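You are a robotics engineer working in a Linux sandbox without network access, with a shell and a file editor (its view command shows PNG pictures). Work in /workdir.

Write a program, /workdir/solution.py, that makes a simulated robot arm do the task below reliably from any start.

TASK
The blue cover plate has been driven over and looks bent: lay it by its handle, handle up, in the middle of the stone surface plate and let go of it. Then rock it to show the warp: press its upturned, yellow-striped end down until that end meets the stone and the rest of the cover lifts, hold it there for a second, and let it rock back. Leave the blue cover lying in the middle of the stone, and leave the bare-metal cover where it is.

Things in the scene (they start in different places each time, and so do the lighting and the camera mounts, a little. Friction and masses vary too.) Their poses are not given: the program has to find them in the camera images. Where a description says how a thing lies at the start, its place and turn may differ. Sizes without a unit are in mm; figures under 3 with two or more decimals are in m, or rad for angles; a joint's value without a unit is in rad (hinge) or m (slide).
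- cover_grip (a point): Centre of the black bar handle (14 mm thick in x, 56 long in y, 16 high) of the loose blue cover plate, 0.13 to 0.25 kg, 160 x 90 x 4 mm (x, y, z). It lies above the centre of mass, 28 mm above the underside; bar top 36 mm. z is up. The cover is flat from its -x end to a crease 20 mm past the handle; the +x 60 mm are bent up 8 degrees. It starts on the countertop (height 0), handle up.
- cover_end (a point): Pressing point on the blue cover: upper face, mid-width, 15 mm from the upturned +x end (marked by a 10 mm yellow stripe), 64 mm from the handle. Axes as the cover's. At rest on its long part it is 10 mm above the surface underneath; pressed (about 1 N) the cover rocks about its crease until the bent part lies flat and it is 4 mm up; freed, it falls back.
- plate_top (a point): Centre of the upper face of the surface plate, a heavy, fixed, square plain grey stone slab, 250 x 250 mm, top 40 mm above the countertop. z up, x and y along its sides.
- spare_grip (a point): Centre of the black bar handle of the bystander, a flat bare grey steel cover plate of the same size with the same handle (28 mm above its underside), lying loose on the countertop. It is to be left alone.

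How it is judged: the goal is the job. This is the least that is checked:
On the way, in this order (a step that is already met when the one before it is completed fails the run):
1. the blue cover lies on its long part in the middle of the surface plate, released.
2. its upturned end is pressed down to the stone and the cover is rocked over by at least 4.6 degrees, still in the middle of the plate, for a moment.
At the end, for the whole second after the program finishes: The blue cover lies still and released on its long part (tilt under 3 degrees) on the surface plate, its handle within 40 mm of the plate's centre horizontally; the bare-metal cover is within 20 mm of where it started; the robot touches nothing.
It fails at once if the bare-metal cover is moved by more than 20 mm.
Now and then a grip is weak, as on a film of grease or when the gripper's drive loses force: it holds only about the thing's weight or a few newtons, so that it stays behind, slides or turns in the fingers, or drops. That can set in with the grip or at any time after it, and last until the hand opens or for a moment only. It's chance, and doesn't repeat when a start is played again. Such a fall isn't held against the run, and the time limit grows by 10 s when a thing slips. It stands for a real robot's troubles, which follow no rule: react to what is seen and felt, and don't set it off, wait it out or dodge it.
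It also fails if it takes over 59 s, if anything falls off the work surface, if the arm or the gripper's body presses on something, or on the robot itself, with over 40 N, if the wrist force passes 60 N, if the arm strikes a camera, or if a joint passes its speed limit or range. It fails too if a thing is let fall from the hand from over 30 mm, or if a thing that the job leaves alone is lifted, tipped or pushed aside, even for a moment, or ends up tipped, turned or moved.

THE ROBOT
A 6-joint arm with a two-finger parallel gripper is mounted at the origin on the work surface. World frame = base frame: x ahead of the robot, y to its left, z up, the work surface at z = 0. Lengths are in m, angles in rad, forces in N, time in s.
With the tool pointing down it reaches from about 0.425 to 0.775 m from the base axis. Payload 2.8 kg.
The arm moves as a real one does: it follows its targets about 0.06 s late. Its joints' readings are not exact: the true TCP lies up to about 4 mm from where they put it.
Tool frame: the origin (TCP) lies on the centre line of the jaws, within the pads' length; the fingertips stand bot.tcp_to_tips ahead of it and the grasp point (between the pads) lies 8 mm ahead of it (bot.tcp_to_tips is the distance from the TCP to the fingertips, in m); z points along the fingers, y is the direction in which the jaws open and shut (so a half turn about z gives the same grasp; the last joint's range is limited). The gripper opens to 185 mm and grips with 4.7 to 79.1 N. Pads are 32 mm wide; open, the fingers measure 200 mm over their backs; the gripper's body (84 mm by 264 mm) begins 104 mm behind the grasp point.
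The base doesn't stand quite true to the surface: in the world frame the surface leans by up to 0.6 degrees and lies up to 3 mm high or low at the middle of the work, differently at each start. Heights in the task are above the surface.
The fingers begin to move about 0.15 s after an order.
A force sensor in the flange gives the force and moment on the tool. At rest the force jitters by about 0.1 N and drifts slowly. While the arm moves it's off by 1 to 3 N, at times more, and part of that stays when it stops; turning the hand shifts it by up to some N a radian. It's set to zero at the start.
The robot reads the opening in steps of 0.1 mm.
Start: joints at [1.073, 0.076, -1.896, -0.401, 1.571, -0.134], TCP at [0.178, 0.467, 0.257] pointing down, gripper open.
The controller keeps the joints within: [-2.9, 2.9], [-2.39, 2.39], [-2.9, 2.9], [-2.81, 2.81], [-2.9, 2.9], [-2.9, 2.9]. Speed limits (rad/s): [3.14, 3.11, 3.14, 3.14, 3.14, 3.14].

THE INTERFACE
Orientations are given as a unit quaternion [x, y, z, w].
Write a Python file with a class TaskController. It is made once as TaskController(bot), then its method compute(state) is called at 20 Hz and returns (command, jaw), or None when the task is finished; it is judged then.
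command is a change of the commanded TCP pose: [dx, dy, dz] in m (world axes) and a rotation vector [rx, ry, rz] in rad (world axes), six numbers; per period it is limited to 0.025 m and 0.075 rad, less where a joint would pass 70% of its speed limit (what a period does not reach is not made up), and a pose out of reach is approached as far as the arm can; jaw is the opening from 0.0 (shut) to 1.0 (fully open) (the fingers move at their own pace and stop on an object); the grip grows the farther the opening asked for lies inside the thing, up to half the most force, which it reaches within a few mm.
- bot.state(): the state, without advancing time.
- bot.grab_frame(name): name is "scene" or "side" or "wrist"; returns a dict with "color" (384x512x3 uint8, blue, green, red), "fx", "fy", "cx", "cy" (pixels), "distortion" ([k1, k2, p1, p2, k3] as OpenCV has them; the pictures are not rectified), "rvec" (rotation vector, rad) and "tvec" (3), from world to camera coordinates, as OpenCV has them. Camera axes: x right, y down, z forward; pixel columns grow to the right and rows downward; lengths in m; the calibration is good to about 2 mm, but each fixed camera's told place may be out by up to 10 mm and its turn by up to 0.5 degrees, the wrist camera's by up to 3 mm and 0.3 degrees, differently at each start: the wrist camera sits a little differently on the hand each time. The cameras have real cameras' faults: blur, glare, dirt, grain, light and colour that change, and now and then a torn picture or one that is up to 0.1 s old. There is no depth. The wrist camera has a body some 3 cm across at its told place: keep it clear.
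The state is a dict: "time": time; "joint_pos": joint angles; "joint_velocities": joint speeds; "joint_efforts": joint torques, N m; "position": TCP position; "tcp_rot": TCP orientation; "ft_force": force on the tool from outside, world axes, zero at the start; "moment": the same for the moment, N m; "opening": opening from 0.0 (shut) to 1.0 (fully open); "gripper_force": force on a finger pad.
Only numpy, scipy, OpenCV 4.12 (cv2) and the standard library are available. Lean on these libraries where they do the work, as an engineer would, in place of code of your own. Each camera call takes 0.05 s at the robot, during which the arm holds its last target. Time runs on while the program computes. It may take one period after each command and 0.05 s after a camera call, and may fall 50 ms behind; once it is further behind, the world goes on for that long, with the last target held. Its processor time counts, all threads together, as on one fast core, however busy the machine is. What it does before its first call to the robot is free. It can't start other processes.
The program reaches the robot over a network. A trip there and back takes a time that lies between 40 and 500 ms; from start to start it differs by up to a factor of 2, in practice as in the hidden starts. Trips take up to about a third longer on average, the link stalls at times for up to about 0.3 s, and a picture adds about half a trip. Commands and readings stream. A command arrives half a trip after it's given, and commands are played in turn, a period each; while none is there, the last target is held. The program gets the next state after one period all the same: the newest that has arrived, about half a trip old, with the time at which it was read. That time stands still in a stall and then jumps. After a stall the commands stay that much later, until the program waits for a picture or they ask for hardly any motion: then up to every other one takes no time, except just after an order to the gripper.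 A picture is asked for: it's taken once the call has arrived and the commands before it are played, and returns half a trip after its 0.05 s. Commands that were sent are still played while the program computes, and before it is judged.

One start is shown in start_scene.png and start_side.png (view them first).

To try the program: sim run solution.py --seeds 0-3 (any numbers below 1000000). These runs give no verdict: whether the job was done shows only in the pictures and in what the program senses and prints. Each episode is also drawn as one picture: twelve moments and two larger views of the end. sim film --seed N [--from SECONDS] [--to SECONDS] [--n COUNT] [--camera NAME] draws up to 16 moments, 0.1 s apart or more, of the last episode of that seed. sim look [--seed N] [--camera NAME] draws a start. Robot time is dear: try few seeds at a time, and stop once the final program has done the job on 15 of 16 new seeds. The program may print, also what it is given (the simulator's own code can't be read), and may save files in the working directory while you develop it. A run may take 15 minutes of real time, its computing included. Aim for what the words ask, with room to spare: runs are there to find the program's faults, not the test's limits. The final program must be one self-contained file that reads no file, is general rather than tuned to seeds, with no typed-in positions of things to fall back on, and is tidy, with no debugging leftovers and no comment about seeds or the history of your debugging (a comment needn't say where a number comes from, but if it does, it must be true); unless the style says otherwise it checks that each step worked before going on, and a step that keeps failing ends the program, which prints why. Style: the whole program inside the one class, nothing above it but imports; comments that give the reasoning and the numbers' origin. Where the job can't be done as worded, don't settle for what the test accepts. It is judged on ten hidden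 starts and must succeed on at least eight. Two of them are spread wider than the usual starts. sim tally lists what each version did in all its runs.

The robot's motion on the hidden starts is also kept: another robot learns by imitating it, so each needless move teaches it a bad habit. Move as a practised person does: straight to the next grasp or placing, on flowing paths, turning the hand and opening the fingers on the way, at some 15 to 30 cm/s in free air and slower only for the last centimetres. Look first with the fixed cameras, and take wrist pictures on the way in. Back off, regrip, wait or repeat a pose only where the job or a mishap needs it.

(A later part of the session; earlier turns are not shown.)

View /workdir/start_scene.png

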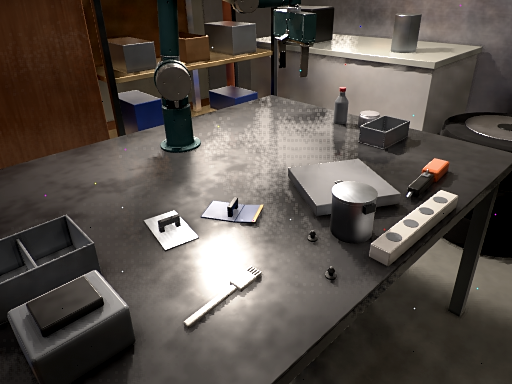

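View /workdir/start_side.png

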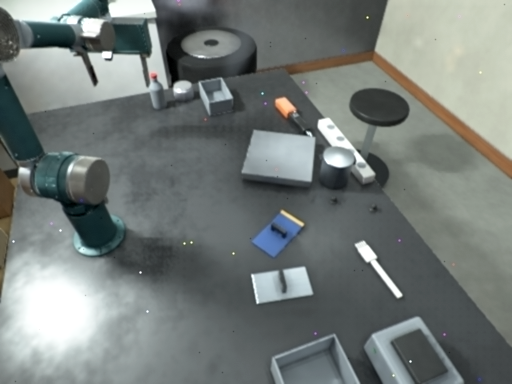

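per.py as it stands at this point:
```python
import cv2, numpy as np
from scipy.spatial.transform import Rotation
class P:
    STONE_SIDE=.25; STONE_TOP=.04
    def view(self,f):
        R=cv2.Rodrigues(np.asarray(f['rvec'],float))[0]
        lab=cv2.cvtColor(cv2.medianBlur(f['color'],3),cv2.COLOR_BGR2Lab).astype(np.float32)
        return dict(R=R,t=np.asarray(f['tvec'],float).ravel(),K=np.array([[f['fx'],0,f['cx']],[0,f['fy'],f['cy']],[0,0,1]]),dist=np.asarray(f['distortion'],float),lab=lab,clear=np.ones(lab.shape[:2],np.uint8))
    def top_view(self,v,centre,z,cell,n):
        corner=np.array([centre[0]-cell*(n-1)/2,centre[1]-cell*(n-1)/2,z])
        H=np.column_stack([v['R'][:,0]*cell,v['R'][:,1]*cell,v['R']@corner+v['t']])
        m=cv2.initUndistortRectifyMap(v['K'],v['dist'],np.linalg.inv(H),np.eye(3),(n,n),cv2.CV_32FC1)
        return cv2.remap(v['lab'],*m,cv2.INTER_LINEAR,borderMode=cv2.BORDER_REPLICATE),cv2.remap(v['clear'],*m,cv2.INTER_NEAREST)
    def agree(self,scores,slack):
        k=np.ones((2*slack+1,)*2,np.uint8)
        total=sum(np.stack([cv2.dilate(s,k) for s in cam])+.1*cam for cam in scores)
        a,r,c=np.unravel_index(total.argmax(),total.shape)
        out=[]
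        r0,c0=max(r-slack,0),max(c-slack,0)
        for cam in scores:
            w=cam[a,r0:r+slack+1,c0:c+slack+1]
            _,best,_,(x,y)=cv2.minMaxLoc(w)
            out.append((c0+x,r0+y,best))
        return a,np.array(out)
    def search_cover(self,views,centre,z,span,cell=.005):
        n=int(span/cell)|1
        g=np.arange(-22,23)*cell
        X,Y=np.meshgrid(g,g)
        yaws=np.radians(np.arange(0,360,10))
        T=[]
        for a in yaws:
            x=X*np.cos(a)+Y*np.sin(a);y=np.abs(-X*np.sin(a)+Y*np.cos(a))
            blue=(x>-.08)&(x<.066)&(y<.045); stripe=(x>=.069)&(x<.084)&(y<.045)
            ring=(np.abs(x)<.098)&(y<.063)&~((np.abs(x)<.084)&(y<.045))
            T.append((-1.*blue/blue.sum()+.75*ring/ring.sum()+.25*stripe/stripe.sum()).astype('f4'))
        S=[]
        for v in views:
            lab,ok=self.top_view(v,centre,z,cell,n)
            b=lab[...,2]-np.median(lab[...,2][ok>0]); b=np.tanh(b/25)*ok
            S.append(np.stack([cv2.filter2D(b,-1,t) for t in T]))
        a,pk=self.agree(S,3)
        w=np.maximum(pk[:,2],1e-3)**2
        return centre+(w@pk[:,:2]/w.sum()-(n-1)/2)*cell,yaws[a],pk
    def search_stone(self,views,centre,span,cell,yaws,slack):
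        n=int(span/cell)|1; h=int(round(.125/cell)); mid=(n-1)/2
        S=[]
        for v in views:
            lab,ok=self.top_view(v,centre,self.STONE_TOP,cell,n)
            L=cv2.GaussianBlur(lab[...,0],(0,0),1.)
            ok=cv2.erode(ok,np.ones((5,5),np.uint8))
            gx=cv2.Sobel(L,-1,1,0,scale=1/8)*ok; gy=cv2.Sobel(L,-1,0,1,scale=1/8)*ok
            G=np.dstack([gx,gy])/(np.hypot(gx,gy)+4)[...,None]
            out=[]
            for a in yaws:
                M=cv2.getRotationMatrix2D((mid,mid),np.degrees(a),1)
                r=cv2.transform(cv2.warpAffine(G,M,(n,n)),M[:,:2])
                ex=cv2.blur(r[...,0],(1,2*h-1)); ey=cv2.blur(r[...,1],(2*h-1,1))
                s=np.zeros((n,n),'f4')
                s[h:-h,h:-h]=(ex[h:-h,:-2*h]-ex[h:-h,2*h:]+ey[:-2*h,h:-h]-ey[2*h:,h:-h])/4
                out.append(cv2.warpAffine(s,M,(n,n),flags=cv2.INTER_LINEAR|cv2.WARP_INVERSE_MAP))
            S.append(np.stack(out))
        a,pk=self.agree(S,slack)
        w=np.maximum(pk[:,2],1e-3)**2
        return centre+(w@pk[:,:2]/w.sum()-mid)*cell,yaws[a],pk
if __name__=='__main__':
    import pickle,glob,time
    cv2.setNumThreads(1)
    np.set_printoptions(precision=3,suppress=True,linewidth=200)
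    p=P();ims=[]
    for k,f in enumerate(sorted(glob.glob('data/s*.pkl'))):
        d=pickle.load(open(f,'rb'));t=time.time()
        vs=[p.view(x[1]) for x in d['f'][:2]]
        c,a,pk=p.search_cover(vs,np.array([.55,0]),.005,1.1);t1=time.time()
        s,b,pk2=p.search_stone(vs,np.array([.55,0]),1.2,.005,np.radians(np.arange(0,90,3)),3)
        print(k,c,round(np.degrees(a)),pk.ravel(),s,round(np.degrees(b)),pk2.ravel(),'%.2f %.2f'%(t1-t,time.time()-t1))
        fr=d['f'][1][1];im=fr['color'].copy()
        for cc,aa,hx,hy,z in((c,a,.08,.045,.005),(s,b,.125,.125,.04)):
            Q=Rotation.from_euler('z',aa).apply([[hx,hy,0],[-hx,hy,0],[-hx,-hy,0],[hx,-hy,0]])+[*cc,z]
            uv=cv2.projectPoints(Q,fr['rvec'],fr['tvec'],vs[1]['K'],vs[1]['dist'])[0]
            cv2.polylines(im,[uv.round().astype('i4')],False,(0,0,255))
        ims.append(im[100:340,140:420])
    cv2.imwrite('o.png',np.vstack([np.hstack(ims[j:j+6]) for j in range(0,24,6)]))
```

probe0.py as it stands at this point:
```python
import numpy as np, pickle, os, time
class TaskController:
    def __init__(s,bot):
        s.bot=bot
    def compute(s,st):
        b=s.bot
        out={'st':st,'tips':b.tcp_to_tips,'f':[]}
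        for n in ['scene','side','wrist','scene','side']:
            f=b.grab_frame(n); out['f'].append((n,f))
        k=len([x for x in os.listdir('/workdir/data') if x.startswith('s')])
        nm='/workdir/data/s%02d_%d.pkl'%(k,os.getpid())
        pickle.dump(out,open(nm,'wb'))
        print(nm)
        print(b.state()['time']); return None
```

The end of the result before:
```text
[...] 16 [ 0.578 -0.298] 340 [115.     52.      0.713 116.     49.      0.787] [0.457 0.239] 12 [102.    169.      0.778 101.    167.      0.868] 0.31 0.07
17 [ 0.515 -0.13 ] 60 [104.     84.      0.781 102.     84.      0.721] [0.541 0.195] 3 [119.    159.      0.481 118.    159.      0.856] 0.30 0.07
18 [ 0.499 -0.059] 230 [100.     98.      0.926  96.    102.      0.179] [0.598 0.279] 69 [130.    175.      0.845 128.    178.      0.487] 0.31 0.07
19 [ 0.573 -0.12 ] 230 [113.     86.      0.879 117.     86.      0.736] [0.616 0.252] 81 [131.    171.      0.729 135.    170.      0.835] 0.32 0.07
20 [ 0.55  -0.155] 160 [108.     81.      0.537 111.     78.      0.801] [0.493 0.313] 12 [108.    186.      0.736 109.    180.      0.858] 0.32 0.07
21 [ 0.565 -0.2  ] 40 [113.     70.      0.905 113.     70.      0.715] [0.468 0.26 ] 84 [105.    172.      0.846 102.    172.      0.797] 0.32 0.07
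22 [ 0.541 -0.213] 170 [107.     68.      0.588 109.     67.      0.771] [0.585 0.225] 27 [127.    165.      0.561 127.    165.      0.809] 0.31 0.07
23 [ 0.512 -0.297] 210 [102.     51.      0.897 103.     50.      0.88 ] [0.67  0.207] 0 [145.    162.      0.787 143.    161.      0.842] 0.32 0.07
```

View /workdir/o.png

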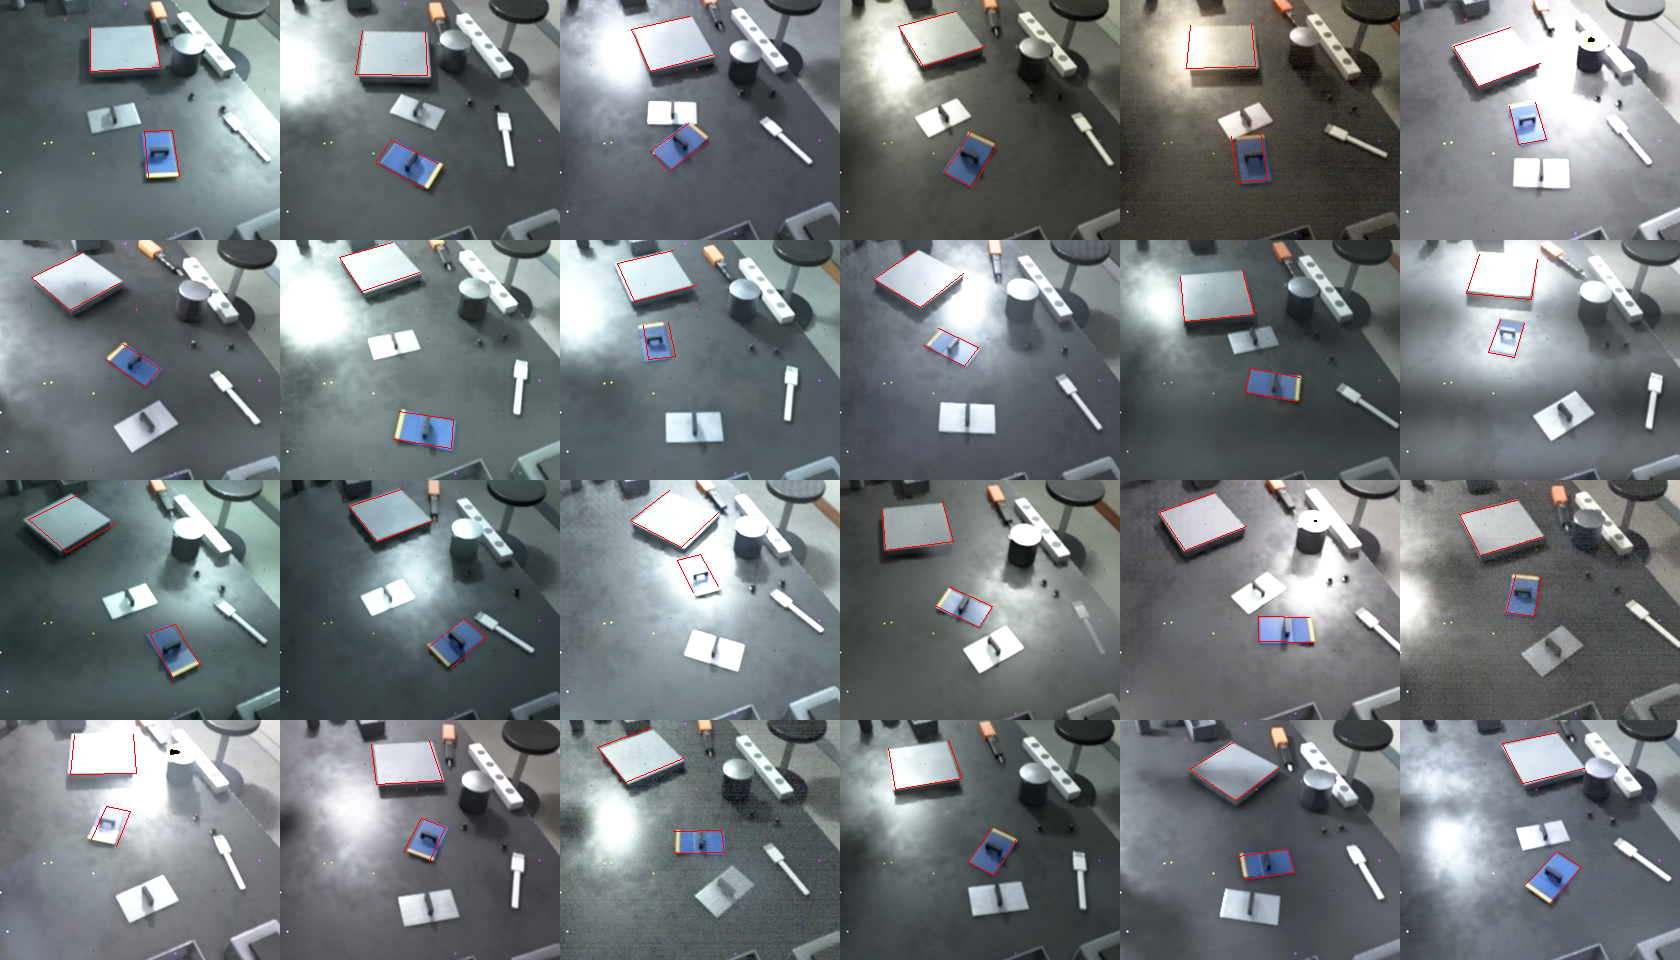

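```bash
cd /workdir; mkdir -p logs; python3 - <<'E'
s=open('per.py').read().split("if __name__")[0].replace('class P:','class TaskController:')
s+='''
    def __init__(s,bot):
        s.bot=bot; s.jaw=1.; s.run=s.script(); s.log=[]; s.pics=[]; s.tag=''
    def compute(s,st):
        s.st=st
        r=next(s.run,None)
        s.log.append((s.tag,st,s.pos.copy(),s.jaw))
        if r is None:
            import pickle,os
            pickle.dump((s.log,s.pics),open('/workdir/logs/p%d.pkl'%os.getpid(),'wb'));print(os.getpid())
        return r
    def grab(s,n):
        f=s.bot.grab_frame(n); s.pics.append((s.tag,n,f,s.bot.state())); return s.view(f)
    def step(s,p,r=None):
        r=s.rot if r is None else r
        c=np.r_[p-s.pos,(r*s.rot.inv()).as_rotvec()]; s.pos=np.array(p); s.rot=r
        yield c,s.jaw
    def glide(s,pts,dyaw=0,v=.28,acc=.7):
        from scipy.interpolate import BPoly
        c=BPoly(np.array([s.pos,*pts])[:,None,:],[0,1])(np.linspace(0,1,200))
        d=np.r_[0,np.cumsum(np.linalg.norm(np.diff(c,axis=0),axis=1))]
        sp=np.minimum(v,np.sqrt(2*acc*np.minimum(d,d[-1]-d)+1e-4))
        t=np.r_[0,np.cumsum(2*np.diff(d)/(sp[1:]+sp[:-1]))]
        n=int(np.ceil(max(t[-1],abs(dyaw)*1.5/1.3)/.05)); r0=s.rot
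        for k in range(1,n+1):
            u=k/n
            yield from s.step([np.interp(u*t[-1],t,c[:,i]) for i in range(3)],Rotation.from_rotvec([0,0,dyaw*u*u*(3-2*u)])*r0)
    def wait(s,t):
        for _ in range(int(t/.05)): yield from s.step(s.pos)
    def down(s,v,lim,thr):
        f0=s.st['ft_force'][2]
        while s.pos[2]>lim and s.st['ft_force'][2]-f0<thr:
            yield from s.step(s.pos-[0,0,v*.05])
    def script(s):
        s.pos=s.st['position'].copy(); s.rot=Rotation.from_quat(s.st['tcp_rot'])
        vs=[s.grab('scene'),s.grab('side')]
        c,a,_=s.search_cover(vs,np.array([.55,0]),.005,1.1,.008)
        st,b,_=s.search_stone(vs,np.array([.55,0]),1.2,.005,np.radians(np.arange(0,90,3)),4)
        az=np.arctan2(c[1],c[0])+.5
        yaw=az+(a+np.pi/2-az+np.pi/2)%np.pi-np.pi/2
        m=s.rot.as_matrix(); y0=np.arctan2(m[1,0],m[0,0])
        s.tag='go'; s.jaw=.33
        yield from s.glide([[.45,.37,.26],[.6,c[1]/2+.1,.26],[*c,.2],[*c,.12]],yaw-y0)
        v=s.grab('wrist')
        c,a,pk=s.search_cover([v],c,.005,.3,.004); print(c,a,pk)
        s.tag='down'
        yield from s.glide([[*c,.08],[*c,.035]],(a+np.pi/2-yaw+np.pi/2)%np.pi-np.pi/2,v=.15)
        s.tag='close'; s.jaw=0
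        yield from s.wait(1.2)
        s.grab('wrist')
        s.tag='carry'
        yield from s.glide([[*c,.17],[*st,.16],[*st,.11]])
        s.grab('wrist')
        s.tag='lower'
        yield from s.glide([[*st,.088]],v=.1)
        yield from s.wait(.2)
        yield from s.down(.01,.06,4)
        yield from s.wait(.5)
        s.tag='open'; s.jaw=.25
        yield from s.wait(.8)
        v=s.grab('wrist')
        z=s.pos[2]; e=st+.064*np.array([np.cos(a),np.sin(a)])
        s.tag='hop'
        yield from s.glide([[*st,z+.04]])
        s.grab('wrist')
        s.jaw=0
        yield from s.glide([[*e,z+.04],[*e,z+.002]])
        s.tag='press'
        yield from s.wait(.4)
        s.grab('wrist')
        yield from s.down(.008,.045,6)
        s.tag='hold'
        yield from s.wait(1.)
        s.grab('wrist')
        s.tag='up'
        yield from s.glide([s.pos+[0,0,.01]],v=.02)
        yield from s.glide([s.pos+[0,0,.07]])
        s.grab('wrist')
'''
open('probe1.py','w').write(s)
E
sim run probe1.py --seeds 0-2; ls pics logs
```

```text
seed 0: ran (19.76 s, 0.37 s of it while the program computed)
  peaks (forces smoothed over 0.04 s; joint_speed as a share of its limit): {'wrist_N': 21.46, 'joint_speed': 0.18}
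  printed:
    [ 0.47870639 -0.30870639] 5.410520681182422 [[41.         34.          0.38918877]]
    7963
seed 1: ran (20.28 s, 0.34 s of it while the program computed)
  peaks (forces smoothed over 0.04 s; joint_speed as a share of its limit): {'wrist_N': 25.54, 'joint_speed': 0.19}
  printed:
    [ 0.55794973 -0.292     ] 4.363323129985824 [[35.         38.          0.79489392]]
    7966
seed 2: ran (19.62 s, 0.37 s of it while the program computed)
  peaks (forces smoothed over 0.04 s; joint_speed as a share of its limit): {'wrist_N': 23.34, 'joint_speed': 0.27}
  printed:
    [ 0.46998518 -0.24000741] 0.3490658503988659 [[35.         36.          0.74987394]]
    7964
seed 0 drawn, picture: /workdir/pics/film_27_0.png
seed 1 drawn, picture: /workdir/pics/film_27_1.png
seed 2 drawn, picture: /workdir/pics/film_27_2.png
3 run
logs:
p7963.pkl
p7964.pkl
p7966.pkl

pics:
film_27_0.png
film_27_1.png
film_27_2.png
look_1.png
look_2.png
look_3.png
look_4.png
```

```bash
cd /workdir; cat > pl.py <<'E'
import pickle,cv2,numpy as np,glob
np.set_printoptions(precision=4,suppress=True,linewidth=200)
rows=[]
for f in sorted(glob.glob('logs/p*.pkl')):
    log,pics=pickle.load(open(f,'rb'))
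    w=[p[2]['color'] for p in pics if p[1]=='wrist']
    rows+= [np.hstack(w[:4]),np.hstack(w[4:8])]
cv2.imwrite('o.png',cv2.resize(np.vstack(rows),None,fx=.85,fy=.85,interpolation=cv2.INTER_AREA))
log,pics=pickle.load(open('logs/p7963.pkl','rb'))
for i,(tag,st,p,j) in enumerate(log):
    if i%(4 if tag in('go','carry','hop','down','up') else 1)==0: print(tag,'%.2f'%st['time'],p,((st['position']-p)*1e3).round(1),st['ft_force'].round(1),j,'%.1f %.1f'%(st['opening']*185,st['gripper_force']))
E
python3 pl.py
```

View /workdir/o.png

View /workdir/pics/film_27_0.png

```text
go 0.00 [0.18   0.466  0.2567] [-2.4  0.9 -0. ] [0. 0. 0.] 0.33 185.0 0.0
go 0.84 [0.2003 0.4579 0.257 ] [-20.    8.   -0.3] [-0.6  0.1  0. ] 0.33 185.0 0.0
go 1.04 [0.2438 0.4349 0.2574] [-40.   21.2  -0.5] [-1.2  1.2  0.5] 0.33 158.4 0.0
go 1.24 [0.2892 0.4024 0.2576] [-39.   30.    1.4] [-0.6  1.  -0.2] 0.33 120.9 0.0
go 1.44 [0.33   0.3642 0.2575] [-33.5  35.4   3.6] [ 0.5 -0.5 -0.2] 0.33 83.3 0.0
go 1.64 [0.3662 0.3217 0.2568] [-29.7  38.6   3.5] [1.3 0.2 1.4] 0.33 61.6 0.0
go 1.84 [0.3979 0.2758 0.2555] [-26.5  40.9   3.3] [ 0.8  0.  -0.4] 0.33 61.0 0.0
go 2.04 [0.4252 0.2271 0.2536] [-22.7  43.2   4. ] [ 2.1  0.2 -0.3] 0.33 61.0 0.0
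go 2.24 [0.4483 0.1763 0.2508] [-18.9  44.9   4.7] [ 2.  -0.6  0.3] 0.33 61.0 0.0
go 2.44 [0.4672 0.1238 0.2472] [-15.3  46.2   6.9] [ 2.3  0.5 -0.9] 0.33 61.0 0.0
go 2.64 [0.4819 0.0702 0.2425] [-11.5  47.2   9.3] [ 2.8 -0.5 -0.2] 0.33 61.0 0.0
go 2.84 [0.4925 0.0156 0.2366] [-7.9 47.8 10.3] [ 3.1 -0.9  0.1] 0.33 61.0 0.0
go 3.04 [ 0.4988 -0.0394  0.2292] [-5.1 48.2 10.6] [ 3.4 -0.8  1. ] 0.33 61.0 0.0
go 3.24 [ 0.5009 -0.0944  0.22  ] [-3.2 48.7 10. ] [ 4.1 -1.5  0.1] 0.33 61.0 0.0
go 3.44 [ 0.4985 -0.149   0.2083] [ 0.7 48.4 12.1] [ 4.1 -1.4  0.8] 0.33 61.0 0.0
go 3.64 [ 0.4914 -0.2022  0.1931] [ 4.9 47.4 15.4] [ 3.9 -1.8 -1.1] 0.33 61.0 0.0
go 3.84 [ 0.4796 -0.2525  0.1719] [ 9.3 44.6 21.1] [ 5.2 -1.8  0.5] 0.33 61.0 0.0
go 4.04 [ 0.4663 -0.2891  0.1423] [12.6 30.1 31.4] [ 5.1 -2.5  1.5] 0.33 61.0 0.0
go 4.24 [ 0.4627 -0.2967  0.1215] [ 3.8  3.5 22.4] [ 4.6 -4.   0.4] 0.33 61.0 0.0
down 4.60 [ 0.4657 -0.299   0.112 ] [-2.6  1.2 10.5] [ 5.1 -2.1  0.1] 0.33 61.0 0.0
down 4.80 [ 0.4733 -0.3046  0.0857] [-7.4  4.6 25.7] [ 4.5 -2.3  0.7] 0.33 61.0 0.0
down 5.00 [ 0.4777 -0.308   0.0572] [-6.6  3.5 23.6] [ 5.3 -2.7  0.1] 0.33 61.0 0.0
down 5.19 [ 0.4787 -0.3087  0.0363] [-3.   0.9 17.8] [ 4.6 -3.4  0.1] 0.33 61.0 0.0
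close 5.30 [ 0.4787 -0.3087  0.035 ] [-1.5 -0.3  5.9] [ 5.6 -2.4 -1.3] 0 61.0 0.0
close 5.35 [ 0.4787 -0.3087  0.035 ] [-1.2 -0.5  1.9] [ 5.1 -2.  -0.3] 0 61.0 0.0
close 5.40 [ 0.4787 -0.3087  0.035 ] [-0.8 -0.5 -0.1] [ 4.7 -2.  -1.3] 0 61.0 0.0
close 5.45 [ 0.4787 -0.3087  0.035 ] [-0.5 -0.5 -0.3] [ 4.5 -2.2 -0.1] 0 61.0 0.0
close 5.49 [ 0.4787 -0.3087  0.035 ] [-0.2 -0.5 -0.2] [ 5.  -2.4  0.3] 0 61.0 0.0
close 5.55 [ 0.4787 -0.3087  0.035 ] [-0.  -0.2 -0.2] [ 4.8 -2.4  0.5] 0 59.7 0.0
close 5.60 [ 0.4787 -0.3087  0.035 ] [ 0.1 -0.1 -0.2] [ 4.7 -2.7  0.2] 0 53.5 0.0
close 5.65 [ 0.4787 -0.3087  0.035 ] [-0.   0.2 -0.4] [ 4.5 -2.2  0.3] 0 45.1 0.0
close 5.70 [ 0.4787 -0.3087  0.035 ] [-0.2  0.5 -0.5] [ 4.6 -2.3 -0.1] 0 36.0 0.0
close 5.75 [ 0.4787 -0.3087  0.035 ] [-0.2  0.6 -0.4] [ 4.9 -2.5 -0.1] 0 26.7 0.0
close 5.80 [ 0.4787 -0.3087  0.035 ] [-0.1  0.6 -0.2] [ 4.8 -2.3 -0.1] 0 17.4 0.0
close 5.85 [ 0.4787 -0.3087  0.035 ] [-0.   0.6  0. ] [ 4.7 -2.2 -2.6] 0 13.8 39.6
close 5.90 [ 0.4787 -0.3087  0.035 ] [0.1 0.6 0.2] [ 4.8 -2.3 -2.2] 0 13.8 39.5
close 5.95 [ 0.4787 -0.3087  0.035 ] [0.1 0.5 0.3] [ 5.1 -2.4 -2.3] 0 13.8 39.5
close 6.00 [ 0.4787 -0.3087  0.035 ] [0.1 0.5 0.4] [ 5.3 -2.3 -2. ] 0 13.8 39.5
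close 6.05 [ 0.4787 -0.3087  0.035 ] [0.2 0.5 0.5] [ 4.8 -2.4 -2.1] 0 13.8 39.5
close 6.10 [ 0.4787 -0.3087  0.035 ] [0.2 0.5 0.6] [ 5.  -2.  -2.1] 0 13.8 39.5
close 6.15 [ 0.4787 -0.3087  0.035 ] [0.2 0.4 0.6] [ 5.1 -2.3 -2.4] 0 13.8 39.5
close 6.20 [ 0.4787 -0.3087  0.035 ] [0.2 0.4 0.7] [ 5.  -2.2 -2.2] 0 13.8 39.5
close 6.25 [ 0.4787 -0.3087  0.035 ] [0.2 0.4 0.7] [ 4.9 -2.1 -2.3] 0 13.8 39.5
close 6.30 [ 0.4787 -0.3087  0.035 ] [0.2 0.4 0.7] [ 4.9 -2.3 -2.3] 0 13.8 39.5
close 6.35 [ 0.4787 -0.3087  0.035 ] [0.2 0.4 0.8] [ 5.  -2.1 -2.1] 0 13.8 39.5
close 6.40 [ 0.4787 -0.3087  0.035 ] [0.2 0.4 0.8] [ 4.9 -2.4 -2.4] 0 13.8 39.5
carry 6.76 [ 0.4791 -0.3066  0.0504] [  0.1  -1.9 -13.5] [ 5.2 -2.7 -2.5] 0 13.8 39.5
carry 6.96 [ 0.4841 -0.2828  0.0848] [ -6.2 -20.6 -30.7] [ 3.9 -3.9 -3.3] 0 13.8 39.5
carry 7.16 [ 0.494  -0.2356  0.1114] [ -8.  -43.1 -20.4] [ 5.3 -2.5 -0.1] 0 13.8 39.6
carry 7.36 [ 0.5049 -0.1838  0.1271] [ -8.1 -46.   -9.9] [ 5.2 -2.6 -1.4] 0 13.8 39.5
carry 7.56 [ 0.516  -0.1306  0.1368] [ -8.5 -46.7  -5.2] [ 5.2 -2.2 -2.2] 0 13.8 39.5
carry 7.75 [ 0.5273 -0.0768  0.1421] [ -9.3 -49.1  -2.2] [ 4.4 -2.5 -1.5] 0 13.8 39.5
carry 7.96 [ 0.5386 -0.0228  0.1441] [-12.3 -46.   -2.1] [ 4.3 -2.3 -2.9] 0 13.8 39.5
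carry 8.15 [0.5499 0.0313 0.1426] [-11.8 -48.7   4.2] [ 4.  -3.1 -1.8] 0 13.8 39.5
carry 8.36 [0.5612 0.085  0.137 ] [-11.4 -46.3   8. ] [ 4.5 -4.  -1.9] 0 13.8 39.5
carry 8.56 [0.5708 0.131  0.1253] [ -9.6 -38.7  13.7] [ 4.9 -2.9 -1.6] 0 13.8 39.5
carry 8.76 [0.5742 0.1471 0.1114] [ -5.4 -11.4  13.9] [ 6.  -0.7 -2.1] 0 13.8 39.5
lower 8.86 [0.5742 0.1472 0.1087] [-2.2 -1.3  8.8] [ 5.1 -1.  -2.6] 0 13.8 39.5
lower 9.07 [0.5742 0.1472 0.1058] [-0.5  0.9  4.4] [ 4.7 -2.9 -1.8] 0 13.8 39.5
lower 9.12 [0.5742 0.1472 0.1014] [-0.5  0.9  8.9] [ 4.4 -2.6 -1.9] 0 13.8 39.5
lower 9.18 [0.5742 0.1472 0.0966] [ 0.1  1.  14.1] [ 4.1 -2.7 -1.5] 0 13.8 39.5
lower 9.22 [0.5742 0.1472 0.0922] [ 1.7  1.2 18.5] [ 3.9 -2.8 -1.2] 0 13.8 39.5
lower 9.28 [0.5742 0.1472 0.0893] [ 3.4  1.4 19.7] [ 5.5 -2.   0.9] 0 13.8 39.5
lower 9.32 [0.5742 0.1472 0.088 ] [ 3.7  1.5 16.4] [ 5.9 -1.9 -0.5] 0 13.8 39.5
lower 9.37 [0.5742 0.1472 0.088 ] [ 2.8  1.4 11.1] [ 5.5 -2.1 -1.9] 0 13.8 39.5
lower 9.42 [0.5742 0.1472 0.088 ] [1.1 1.1 4.8] [ 4.7 -2.5 -2.9] 0 13.8 39.5
lower 9.45 [0.5742 0.1472 0.088 ] [0.1 1.  1.5] [ 4.6 -2.3 -3.6] 0 13.8 39.5
lower 9.53 [0.5742 0.1472 0.088 ] [-0.9  0.8 -1.6] [ 4.9 -2.4 -3.9] 0 13.8 39.5
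lower 9.57 [0.5742 0.1472 0.0875] [-0.6  0.9 -0.8] [ 5.2 -2.3 -1.9] 0 13.8 39.5
lower 9.62 [0.5742 0.1472 0.087 ] [-0.6  0.9 -0.3] [ 5.2 -2.2 -1.7] 0 13.8 39.5
lower 9.68 [0.5742 0.1472 0.0865] [-0.5  0.9  0.3] [ 4.8 -2.6 -2. ] 0 13.8 39.5
lower 9.72 [0.5742 0.1472 0.086 ] [-0.5  0.9  0.8] [ 4.4 -2.4 -2.8] 0 13.8 39.5
lower 9.78 [0.5742 0.1472 0.0855] [-0.1  1.   1.6] [ 4.7 -2.5 -2. ] 0 13.8 39.5
lower 9.82 [0.5742 0.1472 0.085 ] [0.3 1.  2.5] [ 5.2 -2.5 -2.2] 0 13.8 39.5
lower 9.88 [0.5742 0.1472 0.0845] [0.7 1.1 3.3] [ 4.7 -1.9 -2.1] 0 13.8 39.5
lower 9.93 [0.5742 0.1472 0.084 ] [1.1 1.  4. ] [ 5.3 -2.3 -1.9] 0 13.8 39.5
lower 9.97 [0.5742 0.1472 0.0835] [1.1 0.8 4.5] [ 4.6 -2.5 -1.5] 0 13.8 39.5
lower 10.03 [0.5742 0.1472 0.083 ] [1.1 0.7 4.6] [ 4.7 -2.2 -2.3] 0 13.8 39.5
lower 10.07 [0.5742 0.1472 0.0825] [0.9 0.6 4.3] [ 4.6 -2.1 -1.6] 0 13.8 39.5
lower 10.12 [0.5742 0.1472 0.082 ] [0.8 0.5 4.1] [ 5.4 -2.3 -1.9] 0 13.8 39.5
lower 10.18 [0.5742 0.1472 0.0815] [0.6 0.4 3.5] [ 5.1 -2.1 -1.9] 0 13.8 39.5
lower 10.22 [0.5742 0.1472 0.081 ] [0.5 0.4 3.2] [ 4.7 -2.  -1.8] 0 13.8 39.5
lower 10.28 [0.5742 0.1472 0.0805] [0.4 0.4 3. ] [ 4.9 -2.7 -1.9] 0 13.8 39.5
lower 10.32 [0.5742 0.1472 0.08  ] [0.3 0.4 2.9] [ 5.  -2.2 -1.7] 0 13.8 39.5
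lower 10.38 [0.5742 0.1472 0.0795] [0.3 0.4 2.8] [ 5.1 -2.4 -1.7] 0 13.8 39.5
lower 10.43 [0.5742 0.1472 0.079 ] [0.3 0.4 2.7] [ 5.3 -2.3 -1.8] 0 13.8 39.5
lower 10.47 [0.5742 0.1472 0.0785] [0.3 0.4 2.7] [ 5.1 -2.3 -1.8] 0 13.8 39.5
lower 10.53 [0.5742 0.1472 0.078 ] [0.3 0.4 2.7] [ 4.9 -2.2 -1.9] 0 13.8 39.5
lower 10.57 [0.5742 0.1472 0.0775] [0.3 0.4 2.6] [ 4.7 -2.3 -1.7] 0 13.8 39.5
lower 10.62 [0.5742 0.1472 0.077 ] [0.3 0.4 2.6] [ 4.9 -2.3 -1.7] 0 13.8 39.5
lower 10.68 [0.5742 0.1472 0.0765] [0.2 0.4 2.6] [ 5.  -2.3 -1.5] 0 13.8 39.5
lower 10.72 [0.5742 0.1472 0.076 ] [0.2 0.4 2.6] [ 4.9 -2.5 -1.8] 0 13.8 39.5
lower 10.78 [0.5742 0.1472 0.0755] [0.2 0.4 2.6] [ 4.8 -2.2 -1.6] 0 13.8 39.6
lower 10.82 [0.5742 0.1472 0.075 ] [0.2 0.4 2.6] [ 4.8 -2.6 -1.7] 0 13.8 39.5
lower 10.88 [0.5742 0.1472 0.075 ] [0.4 0.4 2.4] [-4.  -3.3 10.6] 0 13.8 39.6
lower 10.93 [0.5742 0.1472 0.075 ] [0.7 0.4 2.4] [-2.6 -3.2  9.7] 0 13.8 39.5
lower 10.97 [0.5742 0.1472 0.075 ] [1.  0.5 2.4] [-4.8 -4.  14.7] 0 13.8 39.5
lower 11.03 [0.5742 0.1472 0.075 ] [1.1 0.5 2.4] [-5.3 -3.6 15.5] 0 13.8 39.5
lower 11.07 [0.5742 0.1472 0.075 ] [1.1 0.5 2.4] [-4.6 -3.4 13.9] 0 13.8 39.5
lower 11.12 [0.5742 0.1472 0.075 ] [1.1 0.5 2.4] [-4.3 -3.6 13.9] 0 13.8 39.5
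lower 11.18 [0.5742 0.1472 0.075 ] [1.1 0.5 2.4] [-4.5 -3.7 13.8] 0 13.8 39.5
lower 11.22 [0.5742 0.1472 0.075 ] [1.1 0.5 2.4] [-4.2 -3.6 14.1] 0 13.8 39.5
lower 11.28 [0.5742 0.1472 0.075 ] [1.1 0.5 2.4] [-4.6 -3.5 13.9] 0 13.8 39.5
lower 11.32 [0.5742 0.1472 0.075 ] [1.1 0.5 2.4] [-4.5 -3.4 14. ] 0 13.8 39.5
open 11.38 [0.5742 0.1472 0.075 ] [1.1 0.5 2.4] [-4.4 -3.8 13.8] 0.25 13.8 39.5
open 11.43 [0.5742 0.1472 0.075 ] [1.1 0.5 2.4] [-4.2 -3.5 14.1] 0.25 13.8 39.5
open 11.47 [0.5742 0.1472 0.075 ] [1.1 0.5 2.4] [-4.3 -3.5 13.8] 0.25 13.8 39.5
open 11.53 [0.5742 0.1472 0.075 ] [1.1 0.5 2.4] [-4.4 -3.6 14. ] 0.25 13.8 39.5
open 11.57 [0.5742 0.1472 0.075 ] [1.1 0.5 2.4] [-4.5 -3.6 14.1] 0.25 13.8 39.5
open 11.62 [0.5742 0.1472 0.075 ] [1.1 0.5 2.3] [ 6.  -2.1  1.2] 0.25 14.5 0.0
open 11.68 [0.5742 0.1472 0.075 ] [0.9 0.5 1.9] [ 4.7 -2.5  0.3] 0.25 20.2 0.0
open 11.72 [0.5742 0.1472 0.075 ] [0.8 0.5 1.4] [ 4.9 -2.2  0.4] 0.25 28.3 0.0
open 11.78 [0.5742 0.1472 0.075 ] [0.6 0.4 1.1] [ 5.2 -2.2  0.2] 0.25 37.3 0.0
open 11.82 [0.5742 0.1472 0.075 ] [0.6 0.4 1. ] [ 5.2 -2.4 -0.2] 0.25 42.6 0.0
open 11.88 [0.5742 0.1472 0.075 ] [0.5 0.4 1. ] [ 5.  -2.4  0. ] 0.25 45.2 0.0
open 11.93 [0.5742 0.1472 0.075 ] [0.5 0.4 1. ] [ 4.8 -2.4  0.2] 0.25 45.9 0.0
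open 11.97 [0.5742 0.1472 0.075 ] [0.5 0.4 0.9] [ 5.2 -2.6 -0. ] 0.25 46.1 0.0
open 12.03 [0.5742 0.1472 0.075 ] [0.5 0.4 0.9] [ 5.  -2.4 -0.1] 0.25 46.2 0.0
open 12.07 [0.5742 0.1472 0.075 ] [0.5 0.4 0.9] [ 5.1 -2.1  0.1] 0.25 46.2 0.0
open 12.12 [0.5742 0.1472 0.075 ] [0.5 0.4 0.9] [ 5.3 -2.5  0.2] 0.25 46.2 0.0
hop 12.49 [0.5742 0.1472 0.0882] [  0.4   0.4 -12.3] [ 5.6 -1.9  1. ] 0.25 46.2 0.0
hop 12.69 [0.5742 0.1472 0.1113] [ -4.3  -0.3 -25.4] [ 4.2 -2.5 -1.5] 0.25 46.2 0.0
hop 13.05 [0.5769 0.1441 0.115 ] [-3.3  3.4  0. ] [ 4.9 -2.5 -0.3] 0 46.2 0.0
hop 13.25 [0.5941 0.1235 0.112 ] [-15.7  19.5   5. ] [ 4.3 -2.   0.1] 0 44.0 0.0
hop 13.45 [0.6136 0.1003 0.0911] [-15.2  19.8  21.9] [ 4.2 -1.   2.1] 0 10.5 0.0
hop 13.65 [0.6154 0.0982 0.077 ] [-0.7 -0.5 11.4] [ 4.5 -3.3 -2. ] 0 0.4 0.0
press 13.70 [0.6154 0.0982 0.077 ] [ 0.7 -1.3  6.3] [ 5.3 -3.  -1.3] 0 0.4 0.0
press 13.75 [0.6154 0.0982 0.077 ] [ 1.8 -1.3  3.2] [ 5.4 -1.8 -0.3] 0 0.4 0.0
press 13.80 [0.6154 0.0982 0.077 ] [ 1.9 -1.3  1.4] [ 4.9 -2.3 -0.2] 0 0.4 0.0
press 13.85 [0.6154 0.0982 0.077 ] [ 1.5 -1.3  0.7] [ 4.5 -2.   0.2] 0 0.4 0.0
press 13.90 [0.6154 0.0982 0.077 ] [ 1.3 -1.3  0.5] [ 4.6 -2.1  0.4] 0 0.4 0.0
press 13.95 [0.6154 0.0982 0.077 ] [ 1.1 -1.3  0.4] [ 4.4 -2.   0.4] 0 0.4 0.0
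press 14.00 [0.6154 0.0982 0.077 ] [ 1.  -1.3  0.2] [ 5.  -1.9  0.4] 0 0.4 0.0
press 14.05 [0.6154 0.0982 0.077 ] [ 0.8 -1.3  0.1] [ 4.6 -1.9  0.2] 0 0.4 0.0
press 14.10 [0.6154 0.0982 0.0766] [ 0.6 -1.2  0.3] [ 4.6 -2.   0.7] 0 0.4 0.0
press 14.32 [0.6154 0.0982 0.0762] [ 0.1 -0.1  0.7] [ 4.6 -2.1  0.4] 0 0.4 0.0
press 14.37 [0.6154 0.0982 0.0758] [0.1 0.1 1.4] [ 4.6 -2.2  0.3] 0 0.4 0.0
press 14.42 [0.6154 0.0982 0.0754] [0.3 0.2 2. ] [ 5.  -2.   0.4] 0 0.4 0.0
press 14.47 [0.6154 0.0982 0.075 ] [0.4 0.3 2.5] [ 5.  -2.5  0.2] 0 0.4 0.0
press 14.52 [0.6154 0.0982 0.0746] [0.5 0.4 3. ] [ 4.7 -2.3  0.1] 0 0.4 0.0
press 14.57 [0.6154 0.0982 0.0742] [0.6 0.4 3.5] [ 4.9 -2.6  0.4] 0 0.4 0.0
press 14.62 [0.6154 0.0982 0.0738] [0.8 0.4 4. ] [ 4.8 -2.5  0.1] 0 0.4 0.0
press 14.67 [0.6154 0.0982 0.0734] [0.9 0.5 4.5] [ 4.7 -2.6  0.3] 0 0.4 0.0
press 14.72 [0.6154 0.0982 0.073 ] [1.1 0.5 4.8] [ 4.9 -2.6  0.4] 0 0.4 0.0
press 14.76 [0.6154 0.0982 0.0726] [1.  0.5 4.7] [ 4.9 -2.4  0.1] 0 0.4 0.0
press 14.82 [0.6154 0.0982 0.0722] [0.8 0.5 4.1] [ 4.7 -2.3  0.2] 0 0.4 0.0
press 14.87 [0.6154 0.0982 0.0718] [0.6 0.4 3.6] [ 4.7 -2.3 -0.3] 0 0.4 0.0
press 14.92 [0.6154 0.0982 0.0714] [0.5 0.4 3.1] [ 5.1 -2.7 -0.2] 0 0.4 0.0
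press 14.97 [0.6154 0.0982 0.071 ] [0.4 0.4 2.8] [ 4.8 -2.4  0.3] 0 0.4 0.0
press 15.02 [0.6154 0.0982 0.0706] [0.4 0.4 2.6] [ 4.7 -2.7  0.7] 0 0.4 0.4
press 15.07 [0.6154 0.0982 0.0702] [0.4 0.4 2.6] [ 4.7 -3.   1.1] 0 0.4 0.4
press 15.12 [0.6154 0.0982 0.0698] [0.5 0.4 2.6] [ 5.  -3.1  1.1] 0 0.4 0.4
press 15.17 [0.6154 0.0982 0.0694] [0.5 0.4 2.6] [ 4.8 -2.9  1.3] 0 0.4 0.4
press 15.21 [0.6154 0.0982 0.069 ] [0.5 0.4 2.6] [ 5.1 -3.1  1.2] 0 0.4 0.4
press 15.27 [0.6154 0.0982 0.0686] [0.5 0.4 2.5] [ 5.5 -3.   1.3] 0 0.4 0.4
press 15.32 [0.6154 0.0982 0.0682] [0.4 0.4 2.4] [ 5.5 -3.1  1.3] 0 0.4 0.4
press 15.37 [0.6154 0.0982 0.0678] [0.4 0.4 2.4] [ 5.4 -2.8  0.9] 0 0.4 0.4
press 15.42 [0.6154 0.0982 0.0674] [0.4 0.4 2.3] [ 5.  -3.   1.2] 0 0.4 0.4
press 15.47 [0.6154 0.0982 0.067 ] [0.3 0.4 2.3] [ 5.6 -2.9  1. ] 0 0.4 0.4
press 15.52 [0.6154 0.0982 0.0666] [0.3 0.4 2.3] [ 5.2 -3.2  1.1] 0 0.4 0.4
press 15.57 [0.6154 0.0982 0.0662] [0.3 0.4 2.2] [ 5.7 -3.   1.1] 0 0.4 0.4
press 15.62 [0.6154 0.0982 0.0658] [0.3 0.4 2.2] [ 6.  -3.1  1.4] 0 0.4 0.4
press 15.67 [0.6154 0.0982 0.0654] [0.3 0.4 2.2] [ 5.9 -2.9  0.8] 0 0.4 0.4
press 15.72 [0.6154 0.0982 0.065 ] [0.3 0.4 2.2] [ 6.1 -2.7  1.2] 0 0.4 0.5
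press 15.76 [0.6154 0.0982 0.0646] [0.2 0.4 2.2] [ 6.3 -2.7  1.2] 0 0.4 0.5
press 15.82 [0.6154 0.0982 0.0642] [0.2 0.4 2.2] [ 5.6 -2.8  1.2] 0 0.4 0.5
hold 15.86 [0.6154 0.0982 0.0642] [0.3 0.4 2. ] [-2.7 -3.8 11.3] 0 0.4 5.4
hold 15.92 [0.6154 0.0982 0.0642] [0.3 0.4 1.9] [-8.3 -4.3 17.6] 0 0.4 8.8
hold 15.97 [0.6154 0.0982 0.0642] [0.4 0.4 1.9] [-6.4 -3.4 16.4] 0 0.4 8.3
hold 16.02 [0.6154 0.0982 0.0642] [0.5 0.5 1.9] [-6.9 -2.9 17.9] 0 0.4 8.9
hold 16.07 [0.6154 0.0982 0.0642] [0.5 0.5 1.9] [-7.4 -3.2 17.5] 0 0.4 8.8
hold 16.12 [0.6154 0.0982 0.0642] [0.5 0.5 1.9] [-7.5 -3.  17.6] 0 0.4 8.8
hold 16.16 [0.6154 0.0982 0.0642] [0.5 0.5 1.9] [-7.4 -2.8 17.6] 0 0.4 8.8
hold 16.22 [0.6154 0.0982 0.0642] [0.5 0.5 1.9] [-7.6 -3.  17.8] 0 0.4 8.8
hold 16.27 [0.6154 0.0982 0.0642] [0.5 0.5 1.9] [-7.5 -3.3 17.8] 0 0.4 8.8
hold 16.32 [0.6154 0.0982 0.0642] [0.5 0.5 1.9] [-7.7 -2.9 17.6] 0 0.4 8.8
hold 16.37 [0.6154 0.0982 0.0642] [0.5 0.5 1.9] [-7.4 -3.  17.8] 0 0.4 8.8
hold 16.40 [0.6154 0.0982 0.0642] [0.5 0.5 1.9] [-7.6 -3.1 17.6] 0 0.4 8.8
hold 16.40 [0.6154 0.0982 0.0642] [0.5 0.5 1.9] [-7.6 -3.1 17.6] 0 0.4 8.8
hold 16.52 [0.6154 0.0982 0.0642] [0.5 0.5 1.9] [-7.7 -2.9 17.9] 0 0.4 8.8
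hold 16.56 [0.6154 0.0982 0.0642] [0.5 0.5 1.9] [-7.6 -3.1 17.6] 0 0.4 8.8
hold 16.62 [0.6154 0.0982 0.0642] [0.5 0.5 1.9] [-7.5 -3.1 17.9] 0 0.4 8.8
hold 16.67 [0.6154 0.0982 0.0642] [0.5 0.5 1.9] [-7.4 -3.  17.7] 0 0.4 8.8
hold 16.72 [0.6154 0.0982 0.0642] [0.5 0.5 1.9] [-7.5 -2.8 17.9] 0 0.4 8.8
hold 16.77 [0.6154 0.0982 0.0642] [0.5 0.5 1.9] [-7.6 -3.2 17.6] 0 0.4 8.8
hold 16.82 [0.6154 0.0982 0.0642] [0.5 0.5 1.9] [-7.3 -2.9 17.6] 0 0.4 8.8
up 17.21 [0.6154 0.0982 0.0678] [ 0.5  0.5 -1.7] [-7.3 -2.9 17.5] 0 0.4 8.8
up 17.41 [0.6154 0.0982 0.0715] [-0.3  0.4 -5.3] [ 7.  -2.4  1.5] 0 0.4 0.9
up 17.60 [0.6154 0.0982 0.0754] [-2.2  0.3 -6.3] [ 4.8 -1.6 -0.5] 0 0.4 0.4
up 17.80 [0.6154 0.0982 0.0954] [ -1.2   0.4 -20.1] [ 4.9 -1.8 -0.6] 0 0.4 0.0
up 18.01 [0.6154 0.0982 0.1302] [ -1.2   0.4 -31.6] [ 4.6 -1.9 -1.4] 0 0.4 0.0
up 18.21 [0.6154 0.0982 0.1442] [ 0.9  0.5 -8.3] [ 4.  -2.7  0.5] 0 0.4 0.0
```

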